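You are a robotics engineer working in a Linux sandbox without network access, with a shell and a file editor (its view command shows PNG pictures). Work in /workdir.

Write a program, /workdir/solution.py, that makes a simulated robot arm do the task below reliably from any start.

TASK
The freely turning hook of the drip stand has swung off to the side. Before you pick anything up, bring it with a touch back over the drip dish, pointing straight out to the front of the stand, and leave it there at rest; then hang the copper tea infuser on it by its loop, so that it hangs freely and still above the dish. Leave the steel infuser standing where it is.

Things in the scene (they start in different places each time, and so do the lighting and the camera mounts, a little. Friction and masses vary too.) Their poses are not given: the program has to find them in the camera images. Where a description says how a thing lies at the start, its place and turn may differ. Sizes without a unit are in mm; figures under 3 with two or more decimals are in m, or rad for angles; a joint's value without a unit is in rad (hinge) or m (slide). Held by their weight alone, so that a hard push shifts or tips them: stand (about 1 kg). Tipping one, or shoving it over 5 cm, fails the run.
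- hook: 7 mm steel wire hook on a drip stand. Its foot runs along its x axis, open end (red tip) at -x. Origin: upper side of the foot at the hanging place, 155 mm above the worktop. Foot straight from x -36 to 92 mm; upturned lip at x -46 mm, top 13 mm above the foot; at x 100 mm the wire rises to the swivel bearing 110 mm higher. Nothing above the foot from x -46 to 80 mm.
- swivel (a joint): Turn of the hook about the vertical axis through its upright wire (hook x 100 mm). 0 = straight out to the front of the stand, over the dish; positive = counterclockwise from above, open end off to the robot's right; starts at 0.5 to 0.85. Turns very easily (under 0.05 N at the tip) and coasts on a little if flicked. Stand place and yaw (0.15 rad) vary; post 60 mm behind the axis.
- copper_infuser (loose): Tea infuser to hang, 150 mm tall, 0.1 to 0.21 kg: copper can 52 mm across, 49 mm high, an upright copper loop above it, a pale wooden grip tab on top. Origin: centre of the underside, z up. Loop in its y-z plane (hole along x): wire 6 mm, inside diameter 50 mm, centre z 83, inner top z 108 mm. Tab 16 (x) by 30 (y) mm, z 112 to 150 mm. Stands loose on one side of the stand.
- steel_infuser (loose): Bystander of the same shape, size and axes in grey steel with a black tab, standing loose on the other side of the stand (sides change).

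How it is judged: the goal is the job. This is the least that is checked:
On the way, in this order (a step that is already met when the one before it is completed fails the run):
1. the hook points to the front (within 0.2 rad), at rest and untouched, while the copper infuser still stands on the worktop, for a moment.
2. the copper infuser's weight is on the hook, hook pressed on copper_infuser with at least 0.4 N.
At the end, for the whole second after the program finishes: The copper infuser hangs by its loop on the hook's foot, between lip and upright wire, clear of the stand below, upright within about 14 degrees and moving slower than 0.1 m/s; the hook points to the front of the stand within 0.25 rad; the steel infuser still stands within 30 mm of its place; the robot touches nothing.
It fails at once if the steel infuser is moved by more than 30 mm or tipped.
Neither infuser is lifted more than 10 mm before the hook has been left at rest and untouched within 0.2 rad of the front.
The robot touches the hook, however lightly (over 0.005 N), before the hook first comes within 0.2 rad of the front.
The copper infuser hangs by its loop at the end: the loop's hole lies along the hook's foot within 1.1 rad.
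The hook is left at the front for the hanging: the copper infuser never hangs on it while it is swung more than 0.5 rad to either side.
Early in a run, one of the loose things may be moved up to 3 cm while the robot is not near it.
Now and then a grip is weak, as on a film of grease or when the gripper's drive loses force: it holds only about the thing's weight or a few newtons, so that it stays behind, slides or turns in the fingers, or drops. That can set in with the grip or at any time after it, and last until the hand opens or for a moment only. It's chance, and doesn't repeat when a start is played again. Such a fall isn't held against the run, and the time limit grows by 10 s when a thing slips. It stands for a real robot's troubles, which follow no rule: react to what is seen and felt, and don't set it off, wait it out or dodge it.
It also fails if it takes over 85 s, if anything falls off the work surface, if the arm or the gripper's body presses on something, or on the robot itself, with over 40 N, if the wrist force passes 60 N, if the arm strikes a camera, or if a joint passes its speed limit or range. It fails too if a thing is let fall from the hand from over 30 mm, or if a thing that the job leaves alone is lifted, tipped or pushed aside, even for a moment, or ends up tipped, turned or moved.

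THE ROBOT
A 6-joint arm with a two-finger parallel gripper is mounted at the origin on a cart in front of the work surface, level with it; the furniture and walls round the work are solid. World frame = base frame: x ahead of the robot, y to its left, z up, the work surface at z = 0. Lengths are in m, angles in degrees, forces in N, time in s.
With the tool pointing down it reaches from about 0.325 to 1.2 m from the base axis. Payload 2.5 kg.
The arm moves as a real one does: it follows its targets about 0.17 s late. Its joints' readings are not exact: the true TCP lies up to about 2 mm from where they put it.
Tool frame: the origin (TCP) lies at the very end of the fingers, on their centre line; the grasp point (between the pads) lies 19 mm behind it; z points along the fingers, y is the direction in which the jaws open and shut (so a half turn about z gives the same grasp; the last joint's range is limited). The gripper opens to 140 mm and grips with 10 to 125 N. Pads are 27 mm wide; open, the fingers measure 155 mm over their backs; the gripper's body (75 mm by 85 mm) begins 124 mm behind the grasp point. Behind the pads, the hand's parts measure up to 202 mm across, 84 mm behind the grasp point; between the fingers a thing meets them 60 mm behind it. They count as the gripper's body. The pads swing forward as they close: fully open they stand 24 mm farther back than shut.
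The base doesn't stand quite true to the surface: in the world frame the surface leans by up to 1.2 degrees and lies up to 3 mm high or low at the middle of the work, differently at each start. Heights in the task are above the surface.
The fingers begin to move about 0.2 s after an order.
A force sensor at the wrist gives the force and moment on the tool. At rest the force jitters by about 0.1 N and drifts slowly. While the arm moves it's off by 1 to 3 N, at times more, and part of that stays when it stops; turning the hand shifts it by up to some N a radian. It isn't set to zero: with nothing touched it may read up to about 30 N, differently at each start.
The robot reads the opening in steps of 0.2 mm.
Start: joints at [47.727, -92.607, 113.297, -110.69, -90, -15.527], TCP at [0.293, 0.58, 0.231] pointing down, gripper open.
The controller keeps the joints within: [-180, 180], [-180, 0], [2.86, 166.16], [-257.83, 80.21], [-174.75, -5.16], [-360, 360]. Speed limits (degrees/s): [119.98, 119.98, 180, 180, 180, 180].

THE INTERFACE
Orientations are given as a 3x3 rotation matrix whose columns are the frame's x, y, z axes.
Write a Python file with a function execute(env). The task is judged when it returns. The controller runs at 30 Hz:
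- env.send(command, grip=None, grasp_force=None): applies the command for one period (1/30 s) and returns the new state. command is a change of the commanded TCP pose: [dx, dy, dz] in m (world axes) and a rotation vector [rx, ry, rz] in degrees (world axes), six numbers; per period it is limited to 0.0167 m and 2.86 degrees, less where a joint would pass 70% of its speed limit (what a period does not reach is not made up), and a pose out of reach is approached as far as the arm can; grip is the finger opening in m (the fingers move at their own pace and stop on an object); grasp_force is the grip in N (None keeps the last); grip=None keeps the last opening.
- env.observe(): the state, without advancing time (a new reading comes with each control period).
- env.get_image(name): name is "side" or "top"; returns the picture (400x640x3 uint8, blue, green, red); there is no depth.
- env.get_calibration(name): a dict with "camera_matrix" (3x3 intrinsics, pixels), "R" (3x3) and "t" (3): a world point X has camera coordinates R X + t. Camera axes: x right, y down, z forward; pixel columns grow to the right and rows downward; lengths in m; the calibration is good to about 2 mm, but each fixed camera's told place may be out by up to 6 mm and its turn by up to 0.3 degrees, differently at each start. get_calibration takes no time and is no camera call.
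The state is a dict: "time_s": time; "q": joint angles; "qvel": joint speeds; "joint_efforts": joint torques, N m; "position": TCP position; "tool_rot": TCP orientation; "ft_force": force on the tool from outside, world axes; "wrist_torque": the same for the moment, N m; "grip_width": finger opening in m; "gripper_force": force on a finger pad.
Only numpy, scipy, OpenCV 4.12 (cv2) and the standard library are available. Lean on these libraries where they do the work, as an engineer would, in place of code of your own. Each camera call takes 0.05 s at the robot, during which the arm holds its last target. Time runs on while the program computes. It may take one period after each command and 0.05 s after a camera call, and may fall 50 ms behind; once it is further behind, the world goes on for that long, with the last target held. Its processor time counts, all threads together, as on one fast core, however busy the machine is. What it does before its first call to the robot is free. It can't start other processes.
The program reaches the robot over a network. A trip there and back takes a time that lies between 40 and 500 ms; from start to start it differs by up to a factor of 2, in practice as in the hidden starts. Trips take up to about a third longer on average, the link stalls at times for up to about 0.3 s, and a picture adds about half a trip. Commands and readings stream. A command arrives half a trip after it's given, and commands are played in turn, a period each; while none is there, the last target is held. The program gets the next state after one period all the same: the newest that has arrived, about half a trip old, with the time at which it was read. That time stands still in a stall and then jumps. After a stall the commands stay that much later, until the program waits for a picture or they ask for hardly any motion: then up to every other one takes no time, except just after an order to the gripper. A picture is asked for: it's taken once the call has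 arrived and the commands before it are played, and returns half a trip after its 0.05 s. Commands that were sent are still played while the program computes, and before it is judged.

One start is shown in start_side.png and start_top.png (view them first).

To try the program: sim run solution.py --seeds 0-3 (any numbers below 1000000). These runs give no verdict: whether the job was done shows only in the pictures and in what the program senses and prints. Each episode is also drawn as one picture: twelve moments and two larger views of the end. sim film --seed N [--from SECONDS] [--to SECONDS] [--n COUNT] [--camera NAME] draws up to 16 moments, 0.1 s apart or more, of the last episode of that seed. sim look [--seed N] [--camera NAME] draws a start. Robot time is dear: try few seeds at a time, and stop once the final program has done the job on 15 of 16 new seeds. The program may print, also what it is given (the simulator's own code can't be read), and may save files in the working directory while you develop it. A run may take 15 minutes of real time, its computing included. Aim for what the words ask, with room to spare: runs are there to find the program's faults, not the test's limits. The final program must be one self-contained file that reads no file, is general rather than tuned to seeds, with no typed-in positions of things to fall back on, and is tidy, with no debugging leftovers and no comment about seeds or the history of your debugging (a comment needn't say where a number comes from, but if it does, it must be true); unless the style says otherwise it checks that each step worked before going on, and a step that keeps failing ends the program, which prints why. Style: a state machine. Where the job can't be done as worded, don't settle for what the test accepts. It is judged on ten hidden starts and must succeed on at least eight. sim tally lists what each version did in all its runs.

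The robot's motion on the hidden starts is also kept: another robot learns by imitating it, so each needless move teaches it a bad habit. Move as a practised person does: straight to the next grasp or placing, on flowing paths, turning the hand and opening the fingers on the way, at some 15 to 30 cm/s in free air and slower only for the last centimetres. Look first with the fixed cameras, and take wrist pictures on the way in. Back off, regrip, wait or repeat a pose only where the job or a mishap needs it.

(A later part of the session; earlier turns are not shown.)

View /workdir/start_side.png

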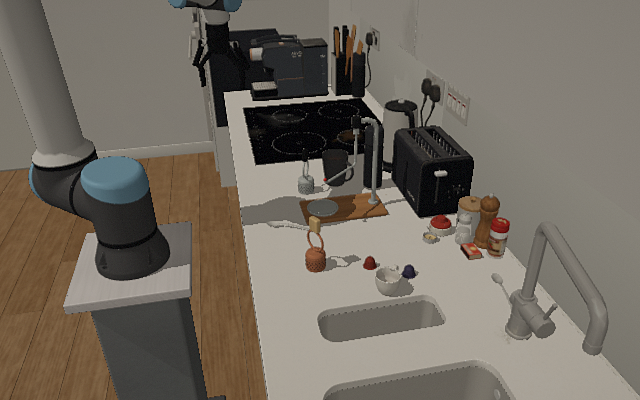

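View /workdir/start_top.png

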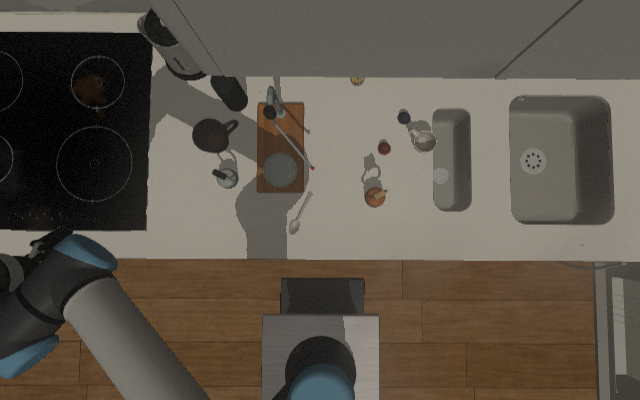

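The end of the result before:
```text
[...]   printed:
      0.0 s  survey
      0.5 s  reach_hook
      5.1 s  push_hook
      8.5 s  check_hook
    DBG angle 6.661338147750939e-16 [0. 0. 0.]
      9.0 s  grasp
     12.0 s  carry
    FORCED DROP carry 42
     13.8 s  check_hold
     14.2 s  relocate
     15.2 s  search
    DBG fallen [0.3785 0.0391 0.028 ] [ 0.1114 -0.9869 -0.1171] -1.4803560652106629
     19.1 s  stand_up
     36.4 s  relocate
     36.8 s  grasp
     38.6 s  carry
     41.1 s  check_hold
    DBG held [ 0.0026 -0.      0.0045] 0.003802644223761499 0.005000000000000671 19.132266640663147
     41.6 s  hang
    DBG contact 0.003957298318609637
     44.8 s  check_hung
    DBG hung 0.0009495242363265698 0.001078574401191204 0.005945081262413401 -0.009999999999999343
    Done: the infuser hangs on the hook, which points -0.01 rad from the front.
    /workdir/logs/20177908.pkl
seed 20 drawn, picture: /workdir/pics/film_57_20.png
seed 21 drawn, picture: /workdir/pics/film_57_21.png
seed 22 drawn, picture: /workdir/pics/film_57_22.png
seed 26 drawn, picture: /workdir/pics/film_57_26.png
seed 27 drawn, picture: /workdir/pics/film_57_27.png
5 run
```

```bash
cd /workdir; python3 -c "
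import pickle,numpy as np
np.set_printoptions(precision=0,suppress=True)
d=pickle.load(open('logs/20177908.pkl','rb'))
for c,g,s in d['log'][::3]:
    r=np.abs(s['qvel'])/[120,120,180,180,180,180]
    if r.max()>.5: print('%.1f'%s['time_s'],s['q'],s['qvel'],s['position']*1e3)"; sim film --seed 27 --from 21 --to 37 --n 16 --camera side
```

View /workdir/pics/part_11_27.png

```bash
cd /workdir; cat solution.py
```

```text
30.2 [  42.  -74.  121.  -96. -161.  133.] [  2.  25. -14. 102. -36. 107.] [537. 265. 183.]
30.3 [  43.  -71.  119.  -85. -164.  144.] [  0.  25. -19. 117. -25. 118.] [539. 261. 181.]
30.4 [  42.  -69.  117.  -73. -166.  156.] [ -1.  26. -23. 123. -16. 122.] [542. 258. 180.]
30.5 [  42.  -66.  115.  -62. -167.  168.] [ -2.  28. -24. 122.  -9. 122.] [543. 256. 179.]
34.8 [  45.  -64.  111.  -51. -164.  176.] [ -0. -30.  18. -85.   3. -93.] [527. 286. 188.]
34.9 [  45.  -67.  113.  -61. -164.  166.] [  -1.  -31.   23. -112.    9. -114.] [526. 286. 193.]
35.0 [  45.  -70.  115.  -73. -162.  154.] [  -3.  -30.   23. -121.   17. -122.] [526. 285. 195.]
35.1 [  45.  -73.  117.  -84. -160.  143.] [  -6.  -29.   21. -117.   27. -120.] [525. 285. 196.]
35.2 [  44.  -76.  119.  -96. -157.  130.] [  -9.  -28.   15.  -94.   37. -102.] [525. 284. 198.]
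picture: /workdir/pics/part_11_27.png
```

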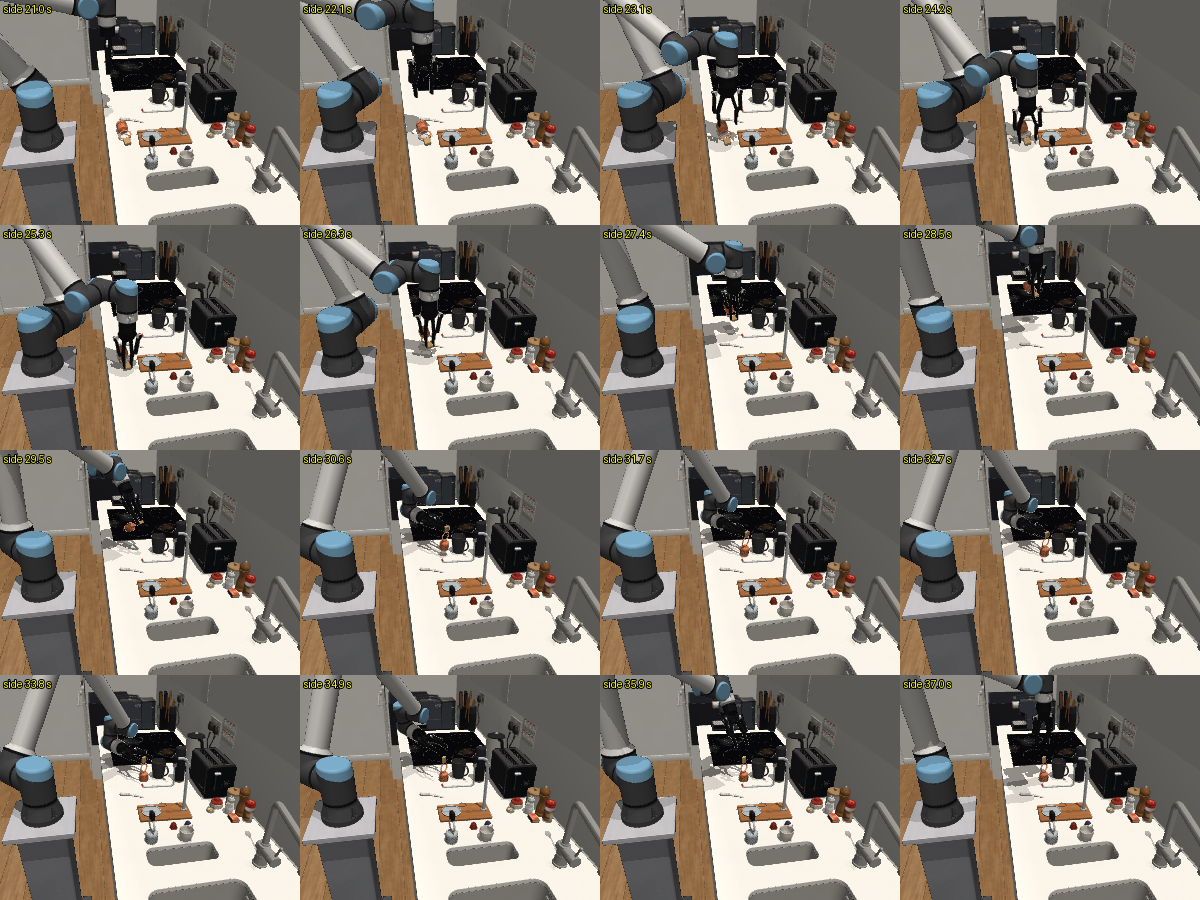

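```text
"""Turn the drip stand's hook to the front, then hang the copper infuser on it.

A first pair of pictures gives the stand, the hook, the infuser, the lean of the
worktop and the cameras' mounting errors. Everything after that is planned in
the worktop's frame (z = 0 on the worktop). Lengths in m, angles in rad.
"""
from collections import Counter, deque, namedtuple

import cv2
import numpy as np
from scipy.ndimage import map_coordinates
from scipy.optimize import least_squares
from scipy.spatial.transform import Rotation, Slerp

cv2.setNumThreads(1)

# Stand, in its own frame: origin under the swivel axis, front towards -x.
BOARD_X, BOARD_HALF_WIDTH, BOARD_TOP = (-0.160, 0.085), 0.063, 0.012
DISH_X, DISH_RADIUS, DISH_TOP = -0.100, 0.048, 0.017
# Hook. Radii are measured from the swivel axis.
FOOT_TOP, WIRE_RADIUS = 0.155, 0.0035
TIP_RADIUS, TIP_Z, HANG_RADIUS = 0.146, 0.164, 0.100
# Infuser, in its own frame.
CAN_PROFILE = ((0.026, 0.0), (0.026, 0.038), (0.021, 0.046), (0.008, 0.052))
CAN_RADIUS, CAN_Z = 0.026, 0.025
LOOP_Z, LOOP_RADIUS, LOOP_WIRE, LOOP_INNER_TOP = 0.083, 0.028, 0.006, 0.108
TAB_X, TAB_Y, TAB_BOTTOM, TAB_TOP, TAB_Z = 0.016, 0.030, 0.112, 0.150, 0.131
TAB_ROUNDING = 0.003

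# Where things are looked for: the part of the counter within the arm's reach.
SEARCH_X, SEARCH_Y = (0.32, 0.80), (-0.52, 0.52)

MIN_MATCH, CLEAR_MATCH = 0.55, 0.68    # share of a thing that must show: at least, and to grasp by

PERIOD, ARM_LAG = 1 / 30, 0.17
FAST, STEADY, MEDIUM, CREEP, TURN_RATE = 0.28, 0.21, 0.16, 0.004, 1.0
OPENING, GRIP_FORCE, FIRM_GRIP_FORCE = 0.070, 18.0, 70.0
TOUCH_FORCE, BUMP_FORCE = 1.0, 12.0
CLEAR_Z = 0.192                        # the fingertips clear the hook's lip and standing infusers
OVER_HUNG_Z = 0.225                    # the fingertips clear a hanging infuser
PUSH_Z, PUSH_RADIUS = 0.137, 0.095
PAD_STANDOFF = 0.0015                  # a pad moves the wire this much sooner than the opening suggests
GRASP_Z = 0.134                        # where the pads' centre line crosses the tab
WAIT_RADIUS = TIP_RADIUS + 0.045       # the held infuser is looked at here, in front of the tip
THREAD_Z = 0.159 - LOOP_Z              # the infuser's height when its loop is centred on the lip
HUNG_Z = FOOT_TOP - LOOP_INNER_TOP
WRIST_LENGTH = 0.40                    # from the fingertips to the middle of the wrist
WRIST_MAX_X = 0.54                     # keeps the wrist in front of the wall cabinets
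FRONT_TOLERANCE = 0.08
MAX_TRIES = 5

UP = np.array([0.0, 0.0, 1.0])
TOOL_DOWN = Rotation.from_euler("x", np.pi)


# ---------------------------------------------------------------- geometry

class Pose(namedtuple("Pose", "p r")):
    """Position and rotation of a frame."""

    def apply(self, points):
        return self.r.apply(np.asarray(points, float)) + self.p

    def __mul__(self, other):
        return Pose(self.apply(other.p), self.r * other.r)

    def inv(self):
        return Pose(-self.r.inv().apply(self.p), self.r.inv())

    def moved(self, shift):
        return Pose(self.p + shift, self.r)

    def at_height(self, z):
        return Pose(np.array([self.p[0], self.p[1], z]), self.r)

    @property
    def yaw(self):
        side = self.r.apply([0, 1, 0])
        return np.arctan2(-side[0], side[1])

    @property
    def tilt(self):
        return np.arccos(np.clip(self.r.apply(UP)[2], -1, 1))


def upright(x, y, yaw, z=0.0):
    return Pose(np.array([x, y, z]), Rotation.from_rotvec([0, 0, yaw]))


def fold(yaw):
    """The infuser looks the same after a half turn."""
    return (yaw + np.pi / 2) % np.pi - np.pi / 2


def on_hook(stand, angle, radius, z, left=0.0):
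    """Frame on the line of the hook's foot, with its x axis towards the swivel."""
    return stand * upright(0, 0, angle) * upright(-radius, left, 0, z)


def off_board(stand, pose):
    """How far a place lies outside the stand's board."""
    x, y, _ = stand.inv().apply(pose.p)
    return max(BOARD_X[0] - x, x - BOARD_X[1], abs(y) - BOARD_HALF_WIDTH)


def lean_back(x):
    """Rotation that leans a hand at x far enough back to clear the cabinets."""
    return Rotation.from_rotvec([0, -np.arcsin(max(x - WRIST_MAX_X, 0) / WRIST_LENGTH), 0])


def ring(radius, z, x=0.0):
    a = np.linspace(0, 2 * np.pi, 24, endpoint=False)
    return np.c_[x + radius * np.cos(a), radius * np.sin(a), np.full(a.size, z)]


def box(xs, half_y, zs):
    return np.array([[x, y, z] for x in xs for y in (-half_y, half_y) for z in zs])


# ------------------------------------------------------------------ vision

# A model lists its parts in drawing order: points, material, wire thickness (None: solid).
WOOD, COPPER, TAB, GREY = (255, 0, 0), (0, 255, 0), (0, 0, 255), (0, 0, 0)
BOARD = box(BOARD_X, BOARD_HALF_WIDTH, (0, BOARD_TOP))
LOOP = ring(LOOP_RADIUS, 0)[:, ::-1] + LOOP_Z * UP
STAND_MODEL = [
    (BOARD, WOOD, None),
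    (np.r_[ring(DISH_RADIUS, BOARD_TOP, DISH_X), ring(DISH_RADIUS, DISH_TOP, DISH_X)], GREY, None),
]
INFUSER_MODEL = [
    (np.vstack([ring(r, z) for r, z in CAN_PROFILE]), COPPER, None),
    (LOOP, COPPER, LOOP_WIRE),
    (np.vstack([box((-TAB_X / 2 + x, TAB_X / 2 - x), TAB_Y / 2 - y, (TAB_BOTTOM + z, TAB_TOP - z))
                for x, y, z in TAB_ROUNDING * (1 - np.eye(3))]), TAB, None),
]
INFUSER_POINTS = np.vstack([part[0] for part in INFUSER_MODEL])


class Camera(namedtuple("Camera", "matrix pose")):
    """Pinhole camera; pose takes scene points to camera coordinates."""

    def project(self, points):
        p = self.pose.apply(points) @ self.matrix.T
        return p[..., :2] / p[..., 2:]

    def ray(self, pixels):
        back = self.pose.inv()
        pixels = np.asarray(pixels, float)
        rays = np.concatenate([pixels, np.ones_like(pixels[..., :1])], axis=-1)
        return back.p, back.r.apply(rays @ np.linalg.inv(self.matrix).T)

    def on_plane(self, pixels, z):
        origin, rays = self.ray(pixels)
        return origin + rays * (z - origin[2]) / rays[..., 2:]

    def mask(self, points, shape):
        hull = cv2.convexHull(np.round(self.project(points)).astype(np.int32))
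        return cv2.fillConvexPoly(np.zeros(shape, np.uint8), hull, 1) > 0


def blur(image, sigma):
    return cv2.GaussianBlur(image, (0, 0), sigma)


def ramp(value, zero, one):
    return np.clip((value - zero) / (one - zero), 0, 1)


def sample(image, pixels):
    return map_coordinates(image, pixels.T[::-1], order=1)


class View:
    """One picture, as maps of colour.

    Hue is (G - B) / (R - B) after balancing on the worktop, which neither shadow
    nor haze changes: about 0 for the red tip, 0.3 for copper, 0.45 for the board.
    """

    def __init__(self, image, camera, stand=None):
        self.camera = camera
        self.area = camera.mask(box(SEARCH_X, SEARCH_Y[1], (0,)), image.shape[:2])
        white = np.median(image[self.area][::7], axis=0)
        blue, green, red = cv2.split(image.astype(np.float32) / np.float32(white))
        self.chroma, self.yellow = red - blue, green - blue
        self.hue = blur(self.yellow, 0.6) / np.maximum(blur(self.chroma, 0.6), 0.02)
        if stand is not None:
            self.classify(stand)

    def classify(self, stand):
        """Make the maps, with the stand's board as the colour reference."""
        self.stand = stand
        board = self.camera.mask(stand.apply(BOARD), self.hue.shape)
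        wood = board & (self.chroma >= 0.5 * np.percentile(self.chroma[board], 90))
        board_hue, board_chroma = float(np.median(self.hue[wood])), float(np.median(self.chroma[wood]))
        nearby = cv2.dilate(self.chroma, np.ones((3, 3), np.uint8))
        self.warm = ramp(self.chroma, 0.1 * board_chroma, np.maximum(0.8 * nearby, 0.35 * board_chroma))
        self.tint = self.warm * np.clip((self.hue - board_hue) / 0.15, -1.5, 1.5)
        on_board = cv2.dilate(np.uint8(board), np.ones((9, 9), np.uint8)) > 0
        not_wood = ramp(board_hue - self.hue + 0.08 * np.float32(~on_board), 0.03, 0.07)
        self.copper = self.warm * not_wood * ramp(self.hue, 0.14, 0.2)
        red = np.clip(self.chroma - self.yellow / (0.6 * board_hue), 0, None) * (self.chroma > 0.03)
        self.tip = blur(red, 0.8) - blur(red, 2.0)

    def covered_by(self, infuser):
        """Mask of the pixels an infuser covers, with a margin."""
        return self.camera.mask(infuser.apply(1.2 * (INFUSER_POINTS - LOOP_Z * UP) + LOOP_Z * UP), self.hue.shape)


class Patch:
    """The part of a view round a model, for comparing with drawings of the model."""
    FINE, SOFTEN = 4, 0.7

    def __init__(self, view, model, pose, ignore=None, margin=7):
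        self.camera, self.model = view.camera, model
        pixels = self.camera.project(pose.apply(np.vstack([part[0] for part in model])))
        self.corner = np.floor(pixels.min(axis=0)) - margin
        self.size = tuple(int(n) for n in np.ceil(pixels.max(axis=0)) + margin - self.corner)
        self.scale = self.FINE * self.camera.matrix[0, 0] / self.camera.pose.apply(pose.p)[2]
        self.weight = 1.0 if ignore is None else self.cut(~ignore)
        self.seen = np.c_[self.cut(view.warm), self.cut(view.tint)] * self.weight
        self.expected = self.cut(view.warm if model is STAND_MODEL else view.copper)
        self.backdrop = np.zeros((self.size[1] * self.FINE, self.size[0] * self.FINE, 3), np.uint8)
        if model is not STAND_MODEL:
            self.paint(self.backdrop, STAND_MODEL, view.stand)

    def cut(self, image):
        centre = tuple(self.corner + (np.array(self.size) - 1) / 2)
        return blur(cv2.getRectSubPix(np.float32(image), self.size, centre), self.SOFTEN).reshape(-1, 1)

    def paint(self, canvas, model, pose):
        camera = Camera(self.camera.matrix, self.camera.pose * pose)
        for points, material, wire in model:
            pixels = (camera.project(points) - self.corner + 0.5) * self.FINE - 0.5
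            outline = np.round(pixels * 16).astype(np.int32)
            if wire:
                cv2.polylines(canvas, [outline], True, material, int(wire * self.scale), shift=4)
            else:
                cv2.fillConvexPoly(canvas, cv2.convexHull(outline), material, shift=4)
        return canvas

    def draw(self, pose):
        """Each material's share of each pixel."""
        canvas = self.paint(self.backdrop.copy(), self.model, pose)
        small = cv2.resize(canvas, self.size, interpolation=cv2.INTER_AREA)
        return blur(small.astype(np.float32) / 255, self.SOFTEN).reshape(-1, 3) * self.weight

    def residual(self, pose):
        """What is left when each material is given the colour that fits best."""
        drawn = self.draw(pose)
        colours = np.linalg.solve(drawn.T @ drawn + 0.1 * np.eye(3), drawn.T @ self.seen)
        return (drawn @ colours - self.seen).ravel()

    def match(self, pose):
        """Share of the model's main material that has the right colour in the picture."""
        drawn = self.draw(pose)[:, np.argmax(self.model[0][1])]
        return float(np.minimum(drawn, self.expected[:, 0]).sum() / max(drawn.sum(), 1))


def misfit(patches, pose):
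    return sum((patch.residual(pose) ** 2).sum() for patch in patches)


def fit(patches, pose_of, guess, steps):
    """The pose_of(*values) that fits the patches best. Steps are about a pixel's worth."""
    def pose(u):
        return pose_of(*(guess + (u - 1) * steps))

    def residual(u):
        return np.concatenate([patch.residual(pose(u)) for patch in patches])

    def jacobian(u):
        return np.array([residual(u + e) - residual(u - e) for e in np.eye(len(u)) / 2]).T

    return pose(least_squares(residual, np.ones(len(steps)), jacobian, xtol=0.03, ftol=3e-3, max_nfev=10).x)


def find_board(top):
    """Rough pose of the stand: the largest wooden patch seen from above."""
    wood = np.uint8(top.area & (top.chroma > 0.12) & (top.hue > 0.3))
    wood = cv2.morphologyEx(wood, cv2.MORPH_CLOSE, np.ones((5, 5), np.uint8))
    wood = cv2.morphologyEx(wood, cv2.MORPH_OPEN, np.ones((3, 3), np.uint8))
    contours = cv2.findContours(wood, cv2.RETR_EXTERNAL, cv2.CHAIN_APPROX_NONE)[0]
    if not contours:
        return None
    outline = top.camera.on_plane(max(contours, key=cv2.contourArea)[:, 0], BOARD_TOP)
    (x, y), (a, b), angle = cv2.minAreaRect(np.float32(outline[:, :2]))
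    yaw = fold(np.radians(angle + (90 if a < b else 0)))
    return upright(x, y, yaw) * upright(-np.mean(BOARD_X), 0, 0)


def fit_upright(patches, guess, yaw_step):
    return fit(patches, lambda x, y, yaw: upright(x, y, yaw, guess.p[2]),
               [*guess.p[:2], guess.yaw], [0.002, 0.003, yaw_step])


def refit_stand(view, infuser):
    """The stand near its last known place, or None. The infuser may hide part of it."""
    stand, reach = view.stand, 16
    patch = Patch(view, STAND_MODEL, stand)
    width, height = patch.size
    board = patch.draw(stand)[:, 0].reshape(height, width)
    centre = patch.corner + (np.array(patch.size) - 1) / 2
    window = cv2.getRectSubPix(np.float32(view.warm), (width + 2 * reach, height + 2 * reach), tuple(centre))
    shift = np.array(cv2.minMaxLoc(cv2.matchTemplate(window, board, cv2.TM_CCOEFF))[3]) - reach
    old, new = view.camera.on_plane([centre, centre + shift], BOARD_TOP)
    stand = stand.moved(new - old)
    patch = Patch(view, STAND_MODEL, stand, ignore=view.covered_by(infuser))
    stand = fit_upright([patch], stand, 0.03)
    return stand if patch.match(stand) > MIN_MATCH else None


def grid(xs, ys, z=0.0):
    x, y = np.meshgrid(np.arange(*xs, 0.004), np.arange(*ys, 0.004))
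    return np.c_[x.ravel(), y.ravel(), np.full(x.size, z)]


def around(pose, reach):
    x, y, z = pose.p
    return grid((x - reach, x + reach), (y - reach, y + reach), z)


def likeliest(views, places):
    """The place with most copper where an upright infuser's can would be, and wood at its tab."""
    score = np.ones(len(places))
    for view in views:
        score *= sample(blur(view.copper, 5.0), view.camera.project(places + CAN_Z * UP)) + 0.02
        score *= sample(blur(view.warm, 2.0), view.camera.project(places + TAB_Z * UP)) + 1.0
    x, y, z = places[np.argmax(score)]
    return upright(x, y, 0, z)


def find_standing(views, places, min_match=MIN_MATCH):
    """The copper infuser standing upright at one of the places, or None."""
    pose = likeliest(views, places)
    patches = [Patch(view, INFUSER_MODEL, pose) for view in views]
    pose = fit_upright(patches, pose, 0.15)
    turned = [upright(*pose.p[:2], yaw, pose.p[2]) for yaw in np.arange(-1.5, 1.6, 0.15)]
    pose = fit_upright(patches, min(turned, key=lambda guess: misfit(patches, guess)), 0.15)
    return pose if min(patch.match(pose) for patch in patches) > min_match else None


def loop_shows(view, pose):
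    """Whether the loop is seen where the pose puts it. The can alone looks alike standing and lying."""
    sides = LOOP[abs(LOOP[:, 2] - LOOP_Z) < 0.7 * LOOP_RADIUS]
    copper = cv2.dilate(np.float32(view.copper), np.ones((1, 3), np.uint8))
    return sample(copper, view.camera.project(pose.apply(sides))).mean() > 0.45
< truncated lines 348-643 >
...   state = state()

    # -- looking

    def look(self, name):
        image = self.env.get_image(name)
        self.arm.refresh()
        return View(image, self.cameras[name], self.stand)

    def look_again(self):
        """Side view with the arm at rest. Follows the stand; the hook's angle is None if hidden."""
        self.arm.wait(ARM_LAG)
        view = self.look("side")
        stand = refit_stand(view, self.infuser)
        if stand and np.linalg.norm(stand.p - self.stand.p) > 0.003:
            self.stand = stand
            view.classify(stand)
        tip = find_tip([view], self.stand)
        return view, tip and tip[0]

    def standing(self, side, places):
        """The infuser clearly seen standing at one of the places, or None."""
        seen = find_standing([side], places, CLEAR_MATCH)
        return seen if seen and loop_shows(side, seen) else None

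    def hanging(self, side, angle):
        """Whether the infuser is seen hanging upright on the hook's foot."""
        expected = on_hook(self.stand, angle, HANG_RADIUS, HUNG_Z)
        seen = find_held(side, expected)
        if seen is None or not loop_shows(side, seen):
            return False
        x, _, z = (expected.inv() * seen).apply(LOOP_INNER_TOP * UP) - LOOP_INNER_TOP * UP
        print('DBG hung', x, z, seen.tilt, angle)
        return seen.tilt < 0.2 and abs(z) < 0.01 and x > HANG_RADIUS - TIP_RADIUS

    # -- hand poses

    def fork(self, angle, z, left=0.0, radius=PUSH_RADIUS):
        """The open hand astride the line of the hook's foot."""
        frame = on_hook(self.stand, angle, radius, z, left)
        return Pose(frame.p, self.fork_lean * frame.r * TOOL_DOWN)

    def grasp_pose(self):
        """Pads on the tab's narrow sides, which centres the loop between the fingers."""
        furthest = max(self.infuser.p[0], on_hook(self.stand, 0, HANG_RADIUS, 0).p[0])
        turn = lean_back(furthest) * TOOL_DOWN
        return self.infuser * Pose(GRASP_Z * UP + turn.apply(0.015 * UP), turn)

    def holding_at(self, radius, z, left=0.0):
        """The hand's pose that puts the infuser on the line of the hook's foot."""
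        return on_hook(self.stand, self.hook_angle, radius, z, left) * self.in_hand.inv()

    def held_place(self):
        """The held loop's distance in front of the swivel, and to the left of the hook's foot."""
        x, y, _ = (on_hook(self.stand, self.hook_angle, 0, 0).inv() * self.arm.target * self.in_hand).apply(LOOP_Z * UP)
        return -x, y

    def near_home(self):
        return np.linalg.norm(((self.arm.target * self.in_hand).p - self.home.p)[:2]) < 0.05

    def rise(self, z=CLEAR_Z):
        """Leg straight up to a height; none if the hand is there already."""
        hand = self.arm.target
        return [(hand.at_height(z), MEDIUM)] if hand.p[2] < z - 0.01 else []

    # -- states: the job

    def survey(self):
        views = [self.look("top"), self.look("side")]
        scene = survey_scene(views)
        if scene is None:
            return self.survey
        self.arm.worktop, self.stand, self.infuser, self.hook_angle = scene
        self.cameras = {"top": views[0].camera, "side": views[1].camera}
        print('DBG', self.stand.p, self.stand.yaw, (self.stand.inv()*self.infuser).p, self.infuser.yaw, self.hook_angle)
        return self.reach_hook

    def reach_hook(self):
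        """Come over the hook from the front, and see whether it is still where it was."""
        angle = self.hook_angle
        self.fork_lean = lean_back(on_hook(self.stand, abs(angle), PUSH_RADIUS, 0).p[0])
        above = self.fork(angle, CLEAR_Z, radius=0.125)
        legs = self.rise()
        if np.linalg.norm((self.arm.target.p - above.p)[:2]) > 0.12:
            side = np.sign((above.inv() * self.arm.target).p[1]) * -1
            legs.append((Pose(on_hook(self.stand, angle - 0.6 * side, 0.16, CLEAR_Z).p, above.r), STEADY))
        if not self.arm.move(legs + [(above, STEADY)], opening=OPENING):
            return self.reach_hook
        o=self.stand
        _, angle = self.look_again()
        if angle is None:
            return self.search
        self.hook_angle = angle
        print('DBG moved', self.stand.p-o.p, angle)
        return self.push_hook

    def push_hook(self):
        """One pad walks the foot round to the front, slowing so that it does not coast, and backs off."""
        side, size = np.sign(self.hook_angle), abs(self.hook_angle)
        touching = side * (OPENING / 2 - WIRE_RADIUS - PAD_STANDOFF)
        legs = []
        if self.arm.target.p[2] > FOOT_TOP:
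            self.fork_lean = lean_back(on_hook(self.stand, size, PUSH_RADIUS, 0).p[0])
            legs = [(self.fork(self.hook_angle, 0.183, radius=0.108), MEDIUM), (self.fork(self.hook_angle, PUSH_Z), 0.10)]
        for angle, speed in ((0.7, 0.07), (0.5, 0.07), (0.3, 0.07), (0.1, 0.05)):
            if angle < size - 0.05:
                legs.append((self.fork(side * angle, PUSH_Z, touching), speed))
        legs.append((self.fork(0, PUSH_Z, touching), 0.025))
        if not self.arm.move(legs):
            return self.reach_hook
        self.arm.move([(self.fork(0, PUSH_Z, touching - side * 0.012), 0.08)])
        return self.check_hook

    def check_hook(self):
        pushed_at = self.stand
        view, angle = self.look_again()
        if angle is None:
            return self.search
        self.hook_angle = angle
        if self.stand is pushed_at and abs(angle) < 0.2:
            # The pad left the foot on the arm's centre line, so what remains is the cameras' sideways error.
            self.arm.worktop *= upright(0, 0, 0).moved(self.stand.r.apply([0, angle * PUSH_RADIUS, 0]))
        print('DBG angle', angle, self.stand.p-pushed_at.p)
        if abs(angle) > FRONT_TOLERANCE:
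            return self.push_hook
        seen = self.standing(view, around(self.infuser, 0.045))
        if seen is None:
            return self.look_from_above
        print('DBG late', seen.p-self.infuser.p)
        self.infuser = seen
        return self.grasp

    def look_from_above(self):
        """The hand hid the infuser: look once more from just over it."""
        self.arm.move(self.rise() + [(self.grasp_pose().at_height(CLEAR_Z), FAST)])
        return self.relocate

    def grasp(self):
        hand = self.grasp_pose()
        over = hand.at_height(max(CLEAR_Z, hand.p[2] + 0.065))
        legs = self.rise() + [(over, FAST), (hand.moved(0.025 * UP), MEDIUM), (hand, 0.08)]
        if not (self.arm.move(legs, opening=OPENING) and self.arm.close(GRIP_FORCE, TAB_Y)):
            return self.search
        self.home = self.home or self.infuser
        self.in_hand = hand.inv() * self.infuser
        return self.carry

    def carry(self):
        """Lift, and bring the loop round in front of the hook's tip.

        Stops if the grip goes weak, so that the infuser is not dragged over or thrown.
        """
        arm, was_weak = self.arm, self.arm.weak()
        left = np.clip(self.held_place()[1] / 2, -0.06, 0.06)
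        legs = self.rise(arm.target.p[2] - (arm.target * self.in_hand).p[2] + 0.05)
        legs += [(self.holding_at(WAIT_RADIUS, THREAD_Z, left), 0.12 if was_weak else STEADY),
                 (self.holding_at(WAIT_RADIUS, THREAD_Z), 0.12 if was_weak else MEDIUM)]
        arm.move(legs, stop=arm.empty if was_weak else arm.weak)
        return self.check_hold

    def check_hold(self):
        """See how the infuser sits in the fingers and that the hook still points to the front."""
        arm = self.arm
        self.infuser = arm.target * self.in_hand
        view, angle = self.look_again()
        if arm.empty():
            return self.relocate
        seen = find_held(view, self.infuser)
        if seen is None:
            return self.check_hold
        print('DBG held', (self.infuser.inv()*seen).p, seen.tilt, angle, arm.state['gripper_force'])
        self.in_hand = arm.target.inv() * seen
        if angle is not None:
            self.hook_angle = angle
        if seen.tilt > 0.25 or abs(self.hook_angle) > 2 * FRONT_TOLERANCE or (arm.weak() and self.near_home()):
            return self.put_back
        return self.hang if abs(self.held_place()[1]) < 0.012 else self.carry

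    def hang(self):
        """Pass the loop over the lip, lower it until the hook bears it, and let go."""
        arm, free_force = self.arm, self.arm.force
        radius, legs = self.held_place()[0], []
        if radius > TIP_RADIUS - 0.005:
            level = self.holding_at(max(radius - 0.01, TIP_RADIUS + 0.02), THREAD_Z)
            legs = [(level, 0.11), (self.holding_at(TIP_RADIUS - 0.018, THREAD_Z), 0.11)]
        legs.append((self.holding_at(HANG_RADIUS, HUNG_Z + 0.005), 0.08))
        if not (arm.move(legs, stop=arm.empty) and arm.lower_until_touch(0.012, free_force)):
            return self.check_hold
        print('DBG contact', (arm.pose*self.in_hand).p[2]-HUNG_Z)
        arm.open()
        arm.move([(arm.target * upright(0, 0, 0, -0.055), MEDIUM)])
        return self.check_hung

    def check_hung(self):
        self.infuser = on_hook(self.stand, self.hook_angle, HANG_RADIUS, HUNG_Z)
        view, angle = self.look_again()
        if angle is None or not self.hanging(view, angle):
            return self.search
        return self.finish(angle)

    def finish(self, angle):
        if abs(angle) > 0.2:
            raise GiveUp(f"the infuser hangs, but the hook has swung to {angle:+.2f} rad")
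        print(f"Done: the infuser hangs on the hook, which points {angle:+.2f} rad from the front.")

    # -- states: mishaps

    def relocate(self):
        """The infuser is not in the hand: open, and look for it from where the arm is."""
        arm = self.arm
        if arm.width < TAB_Y + 0.008:
            arm.open()
        near_hook = np.linalg.norm((arm.target.p - on_hook(self.stand, 0, HANG_RADIUS, 0).p)[:2]) < 0.07
        legs = self.rise(OVER_HUNG_Z if near_hook else CLEAR_Z)
        if legs:
            arm.move(legs)
        view, angle = self.look_again()
        if near_hook and angle is not None and self.hanging(view, angle):
            return self.finish(angle)
        seen = self.standing(view, around(upright(*arm.target.p[:2], 0), 0.14))
        if seen is None or off_board(self.stand, seen) < 0.05:
            return self.search
        self.infuser = seen
        if angle is not None:
            self.hook_angle = angle
        return self.resume()

    def search(self):
        """Move out of the top camera's way and look with both."""
        if self.arm.width < TAB_Y + 0.008:
            self.arm.open()
        legs = self.rise(OVER_HUNG_Z)
        if (self.stand.inv() * self.arm.target).p[1] < 0.1:
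            legs.append((Pose(on_hook(self.stand, 0, WAIT_RADIUS, OVER_HUNG_Z).p, self.arm.target.r), FAST))
        self.arm.move(legs + [(self.park, FAST)])
        side, _ = self.look_again()
        views = [self.look("top"), side]
        tip = find_tip(views, self.stand)
        if tip is None:
            return self.search
        self.hook_angle = tip[0]
        if self.hanging(side, self.hook_angle):
            return self.finish(self.hook_angle)
        seen = find_fallen(views)
        if seen is None:
            return self.search
        print('DBG fallen', seen.p, seen.r.apply(UP), seen.yaw)
        self.infuser = seen * upright(0, 0, fold(seen.yaw) - seen.yaw) if seen.tilt < 0.3 else seen
        return self.resume()

    def resume(self):
        if self.infuser.tilt > 0.3:
            return self.stand_up
        return self.grasp if abs(self.hook_angle) < 1.5 * FRONT_TOLERANCE else self.reach_hook

    def stand_up(self):
        """Take the fallen infuser by its tab from above and stand it where it stood before."""
        arm, home = self.arm, self.home or self.infuser
        tab, axis = self.infuser.apply(GRASP_Z * UP), self.infuser.r.apply(UP)
        x, y, _ = self.stand.inv().apply(tab)
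        if x > -TIP_RADIUS - 0.04 and abs(y) < 0.08:
            raise GiveUp("the infuser has fallen under the hook, out of the hand's reach")
        # The hand ends up level, pointing in from the counter's front and side, away from the stand.
        inward = -np.sign((self.stand.inv() * home).p[1]) * np.pi / 3
        heading = inward + (np.arctan2(axis[1], axis[0]) - inward + np.pi) % (2 * np.pi) - np.pi

        def down(point, yaw, z):
            lean = lean_back(point[0] if z > 0.1 else 0)
            return Pose(np.r_[point[:2], z], lean * Rotation.from_rotvec(yaw * UP) * TOOL_DOWN)

        hand = down(tab, heading, max(tab[2] - 0.012, 0.008))
        start, start_yaw = arm.target.p, fold(arm.target.yaw)
        legs = [(down(start + share * (tab - start), start_yaw + share * (heading - start_yaw), OVER_HUNG_Z), FAST)
                for share in (1 / 3, 2 / 3, 1)]
        legs += [(down(tab, heading, 0.11), MEDIUM), (hand.moved(0.03 * UP), 0.12), (hand, 0.04)]
        if not (arm.move(legs, opening=OPENING) and arm.close(FIRM_GRIP_FORCE, TAB_X)):
            return self.search
        self.in_hand = hand.inv() * Pose(self.infuser.p, Rotation.from_euler("ZY", [heading, self.infuser.tilt]))
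        place = upright(*home.p[:2], inward)
        level, aside = place * self.in_hand.inv(), place.apply([-0.10, 0, 0])
        legs = [(hand.moved(0.05 * UP), 0.10), (down(aside, heading, 0.12), STEADY)]
        legs += [(down(aside, yaw, 0.2), MEDIUM) for yaw in np.linspace(heading, inward, 4)[1:]]
        if arm.move(legs + [(level.moved(0.04 * UP), 0.06)], stop=arm.empty):
            self.set_down(level)
        elif arm.empty():
            return self.search
        else:
            raise GiveUp("the fallen infuser is caught on something")
        back = arm.target * upright(0, 0, 0, -0.04)
        arm.move([(back, MEDIUM), (back.at_height(CLEAR_Z), MEDIUM), (down(back.p, inward, CLEAR_Z + 0.02), MEDIUM)])
        return self.relocate

    def put_back(self):
        """Stand the infuser back in its place, to free the hand or to grip afresh."""
        arm, hand = self.arm, self.home * self.in_hand.inv()
        if not self.near_home():
            left = self.held_place()[1]
            legs = [(self.holding_at(WAIT_RADIUS, THREAD_Z, left), 0.08)] if abs(left) < 0.06 else []
            arm.move(legs + [(hand.moved(0.05 * UP), MEDIUM)], stop=arm.empty)
        if arm.empty():
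            return self.relocate
        if not self.near_home():
            return self.check_hold
        self.set_down(hand)
        return self.relocate

    def set_down(self, hand):
        """Lower the held infuser on to the worktop by feel, and let go."""
        arm, free_force = self.arm, self.arm.force
        if arm.move([(hand.moved(0.008 * UP), 0.06)], stop=arm.empty):
            arm.lower_until_touch(0.018, free_force)
        arm.open()


def execute(env):
    try:
        Job(env).run()
    except GiveUp as reason:
        print("Stopped:", reason)
```

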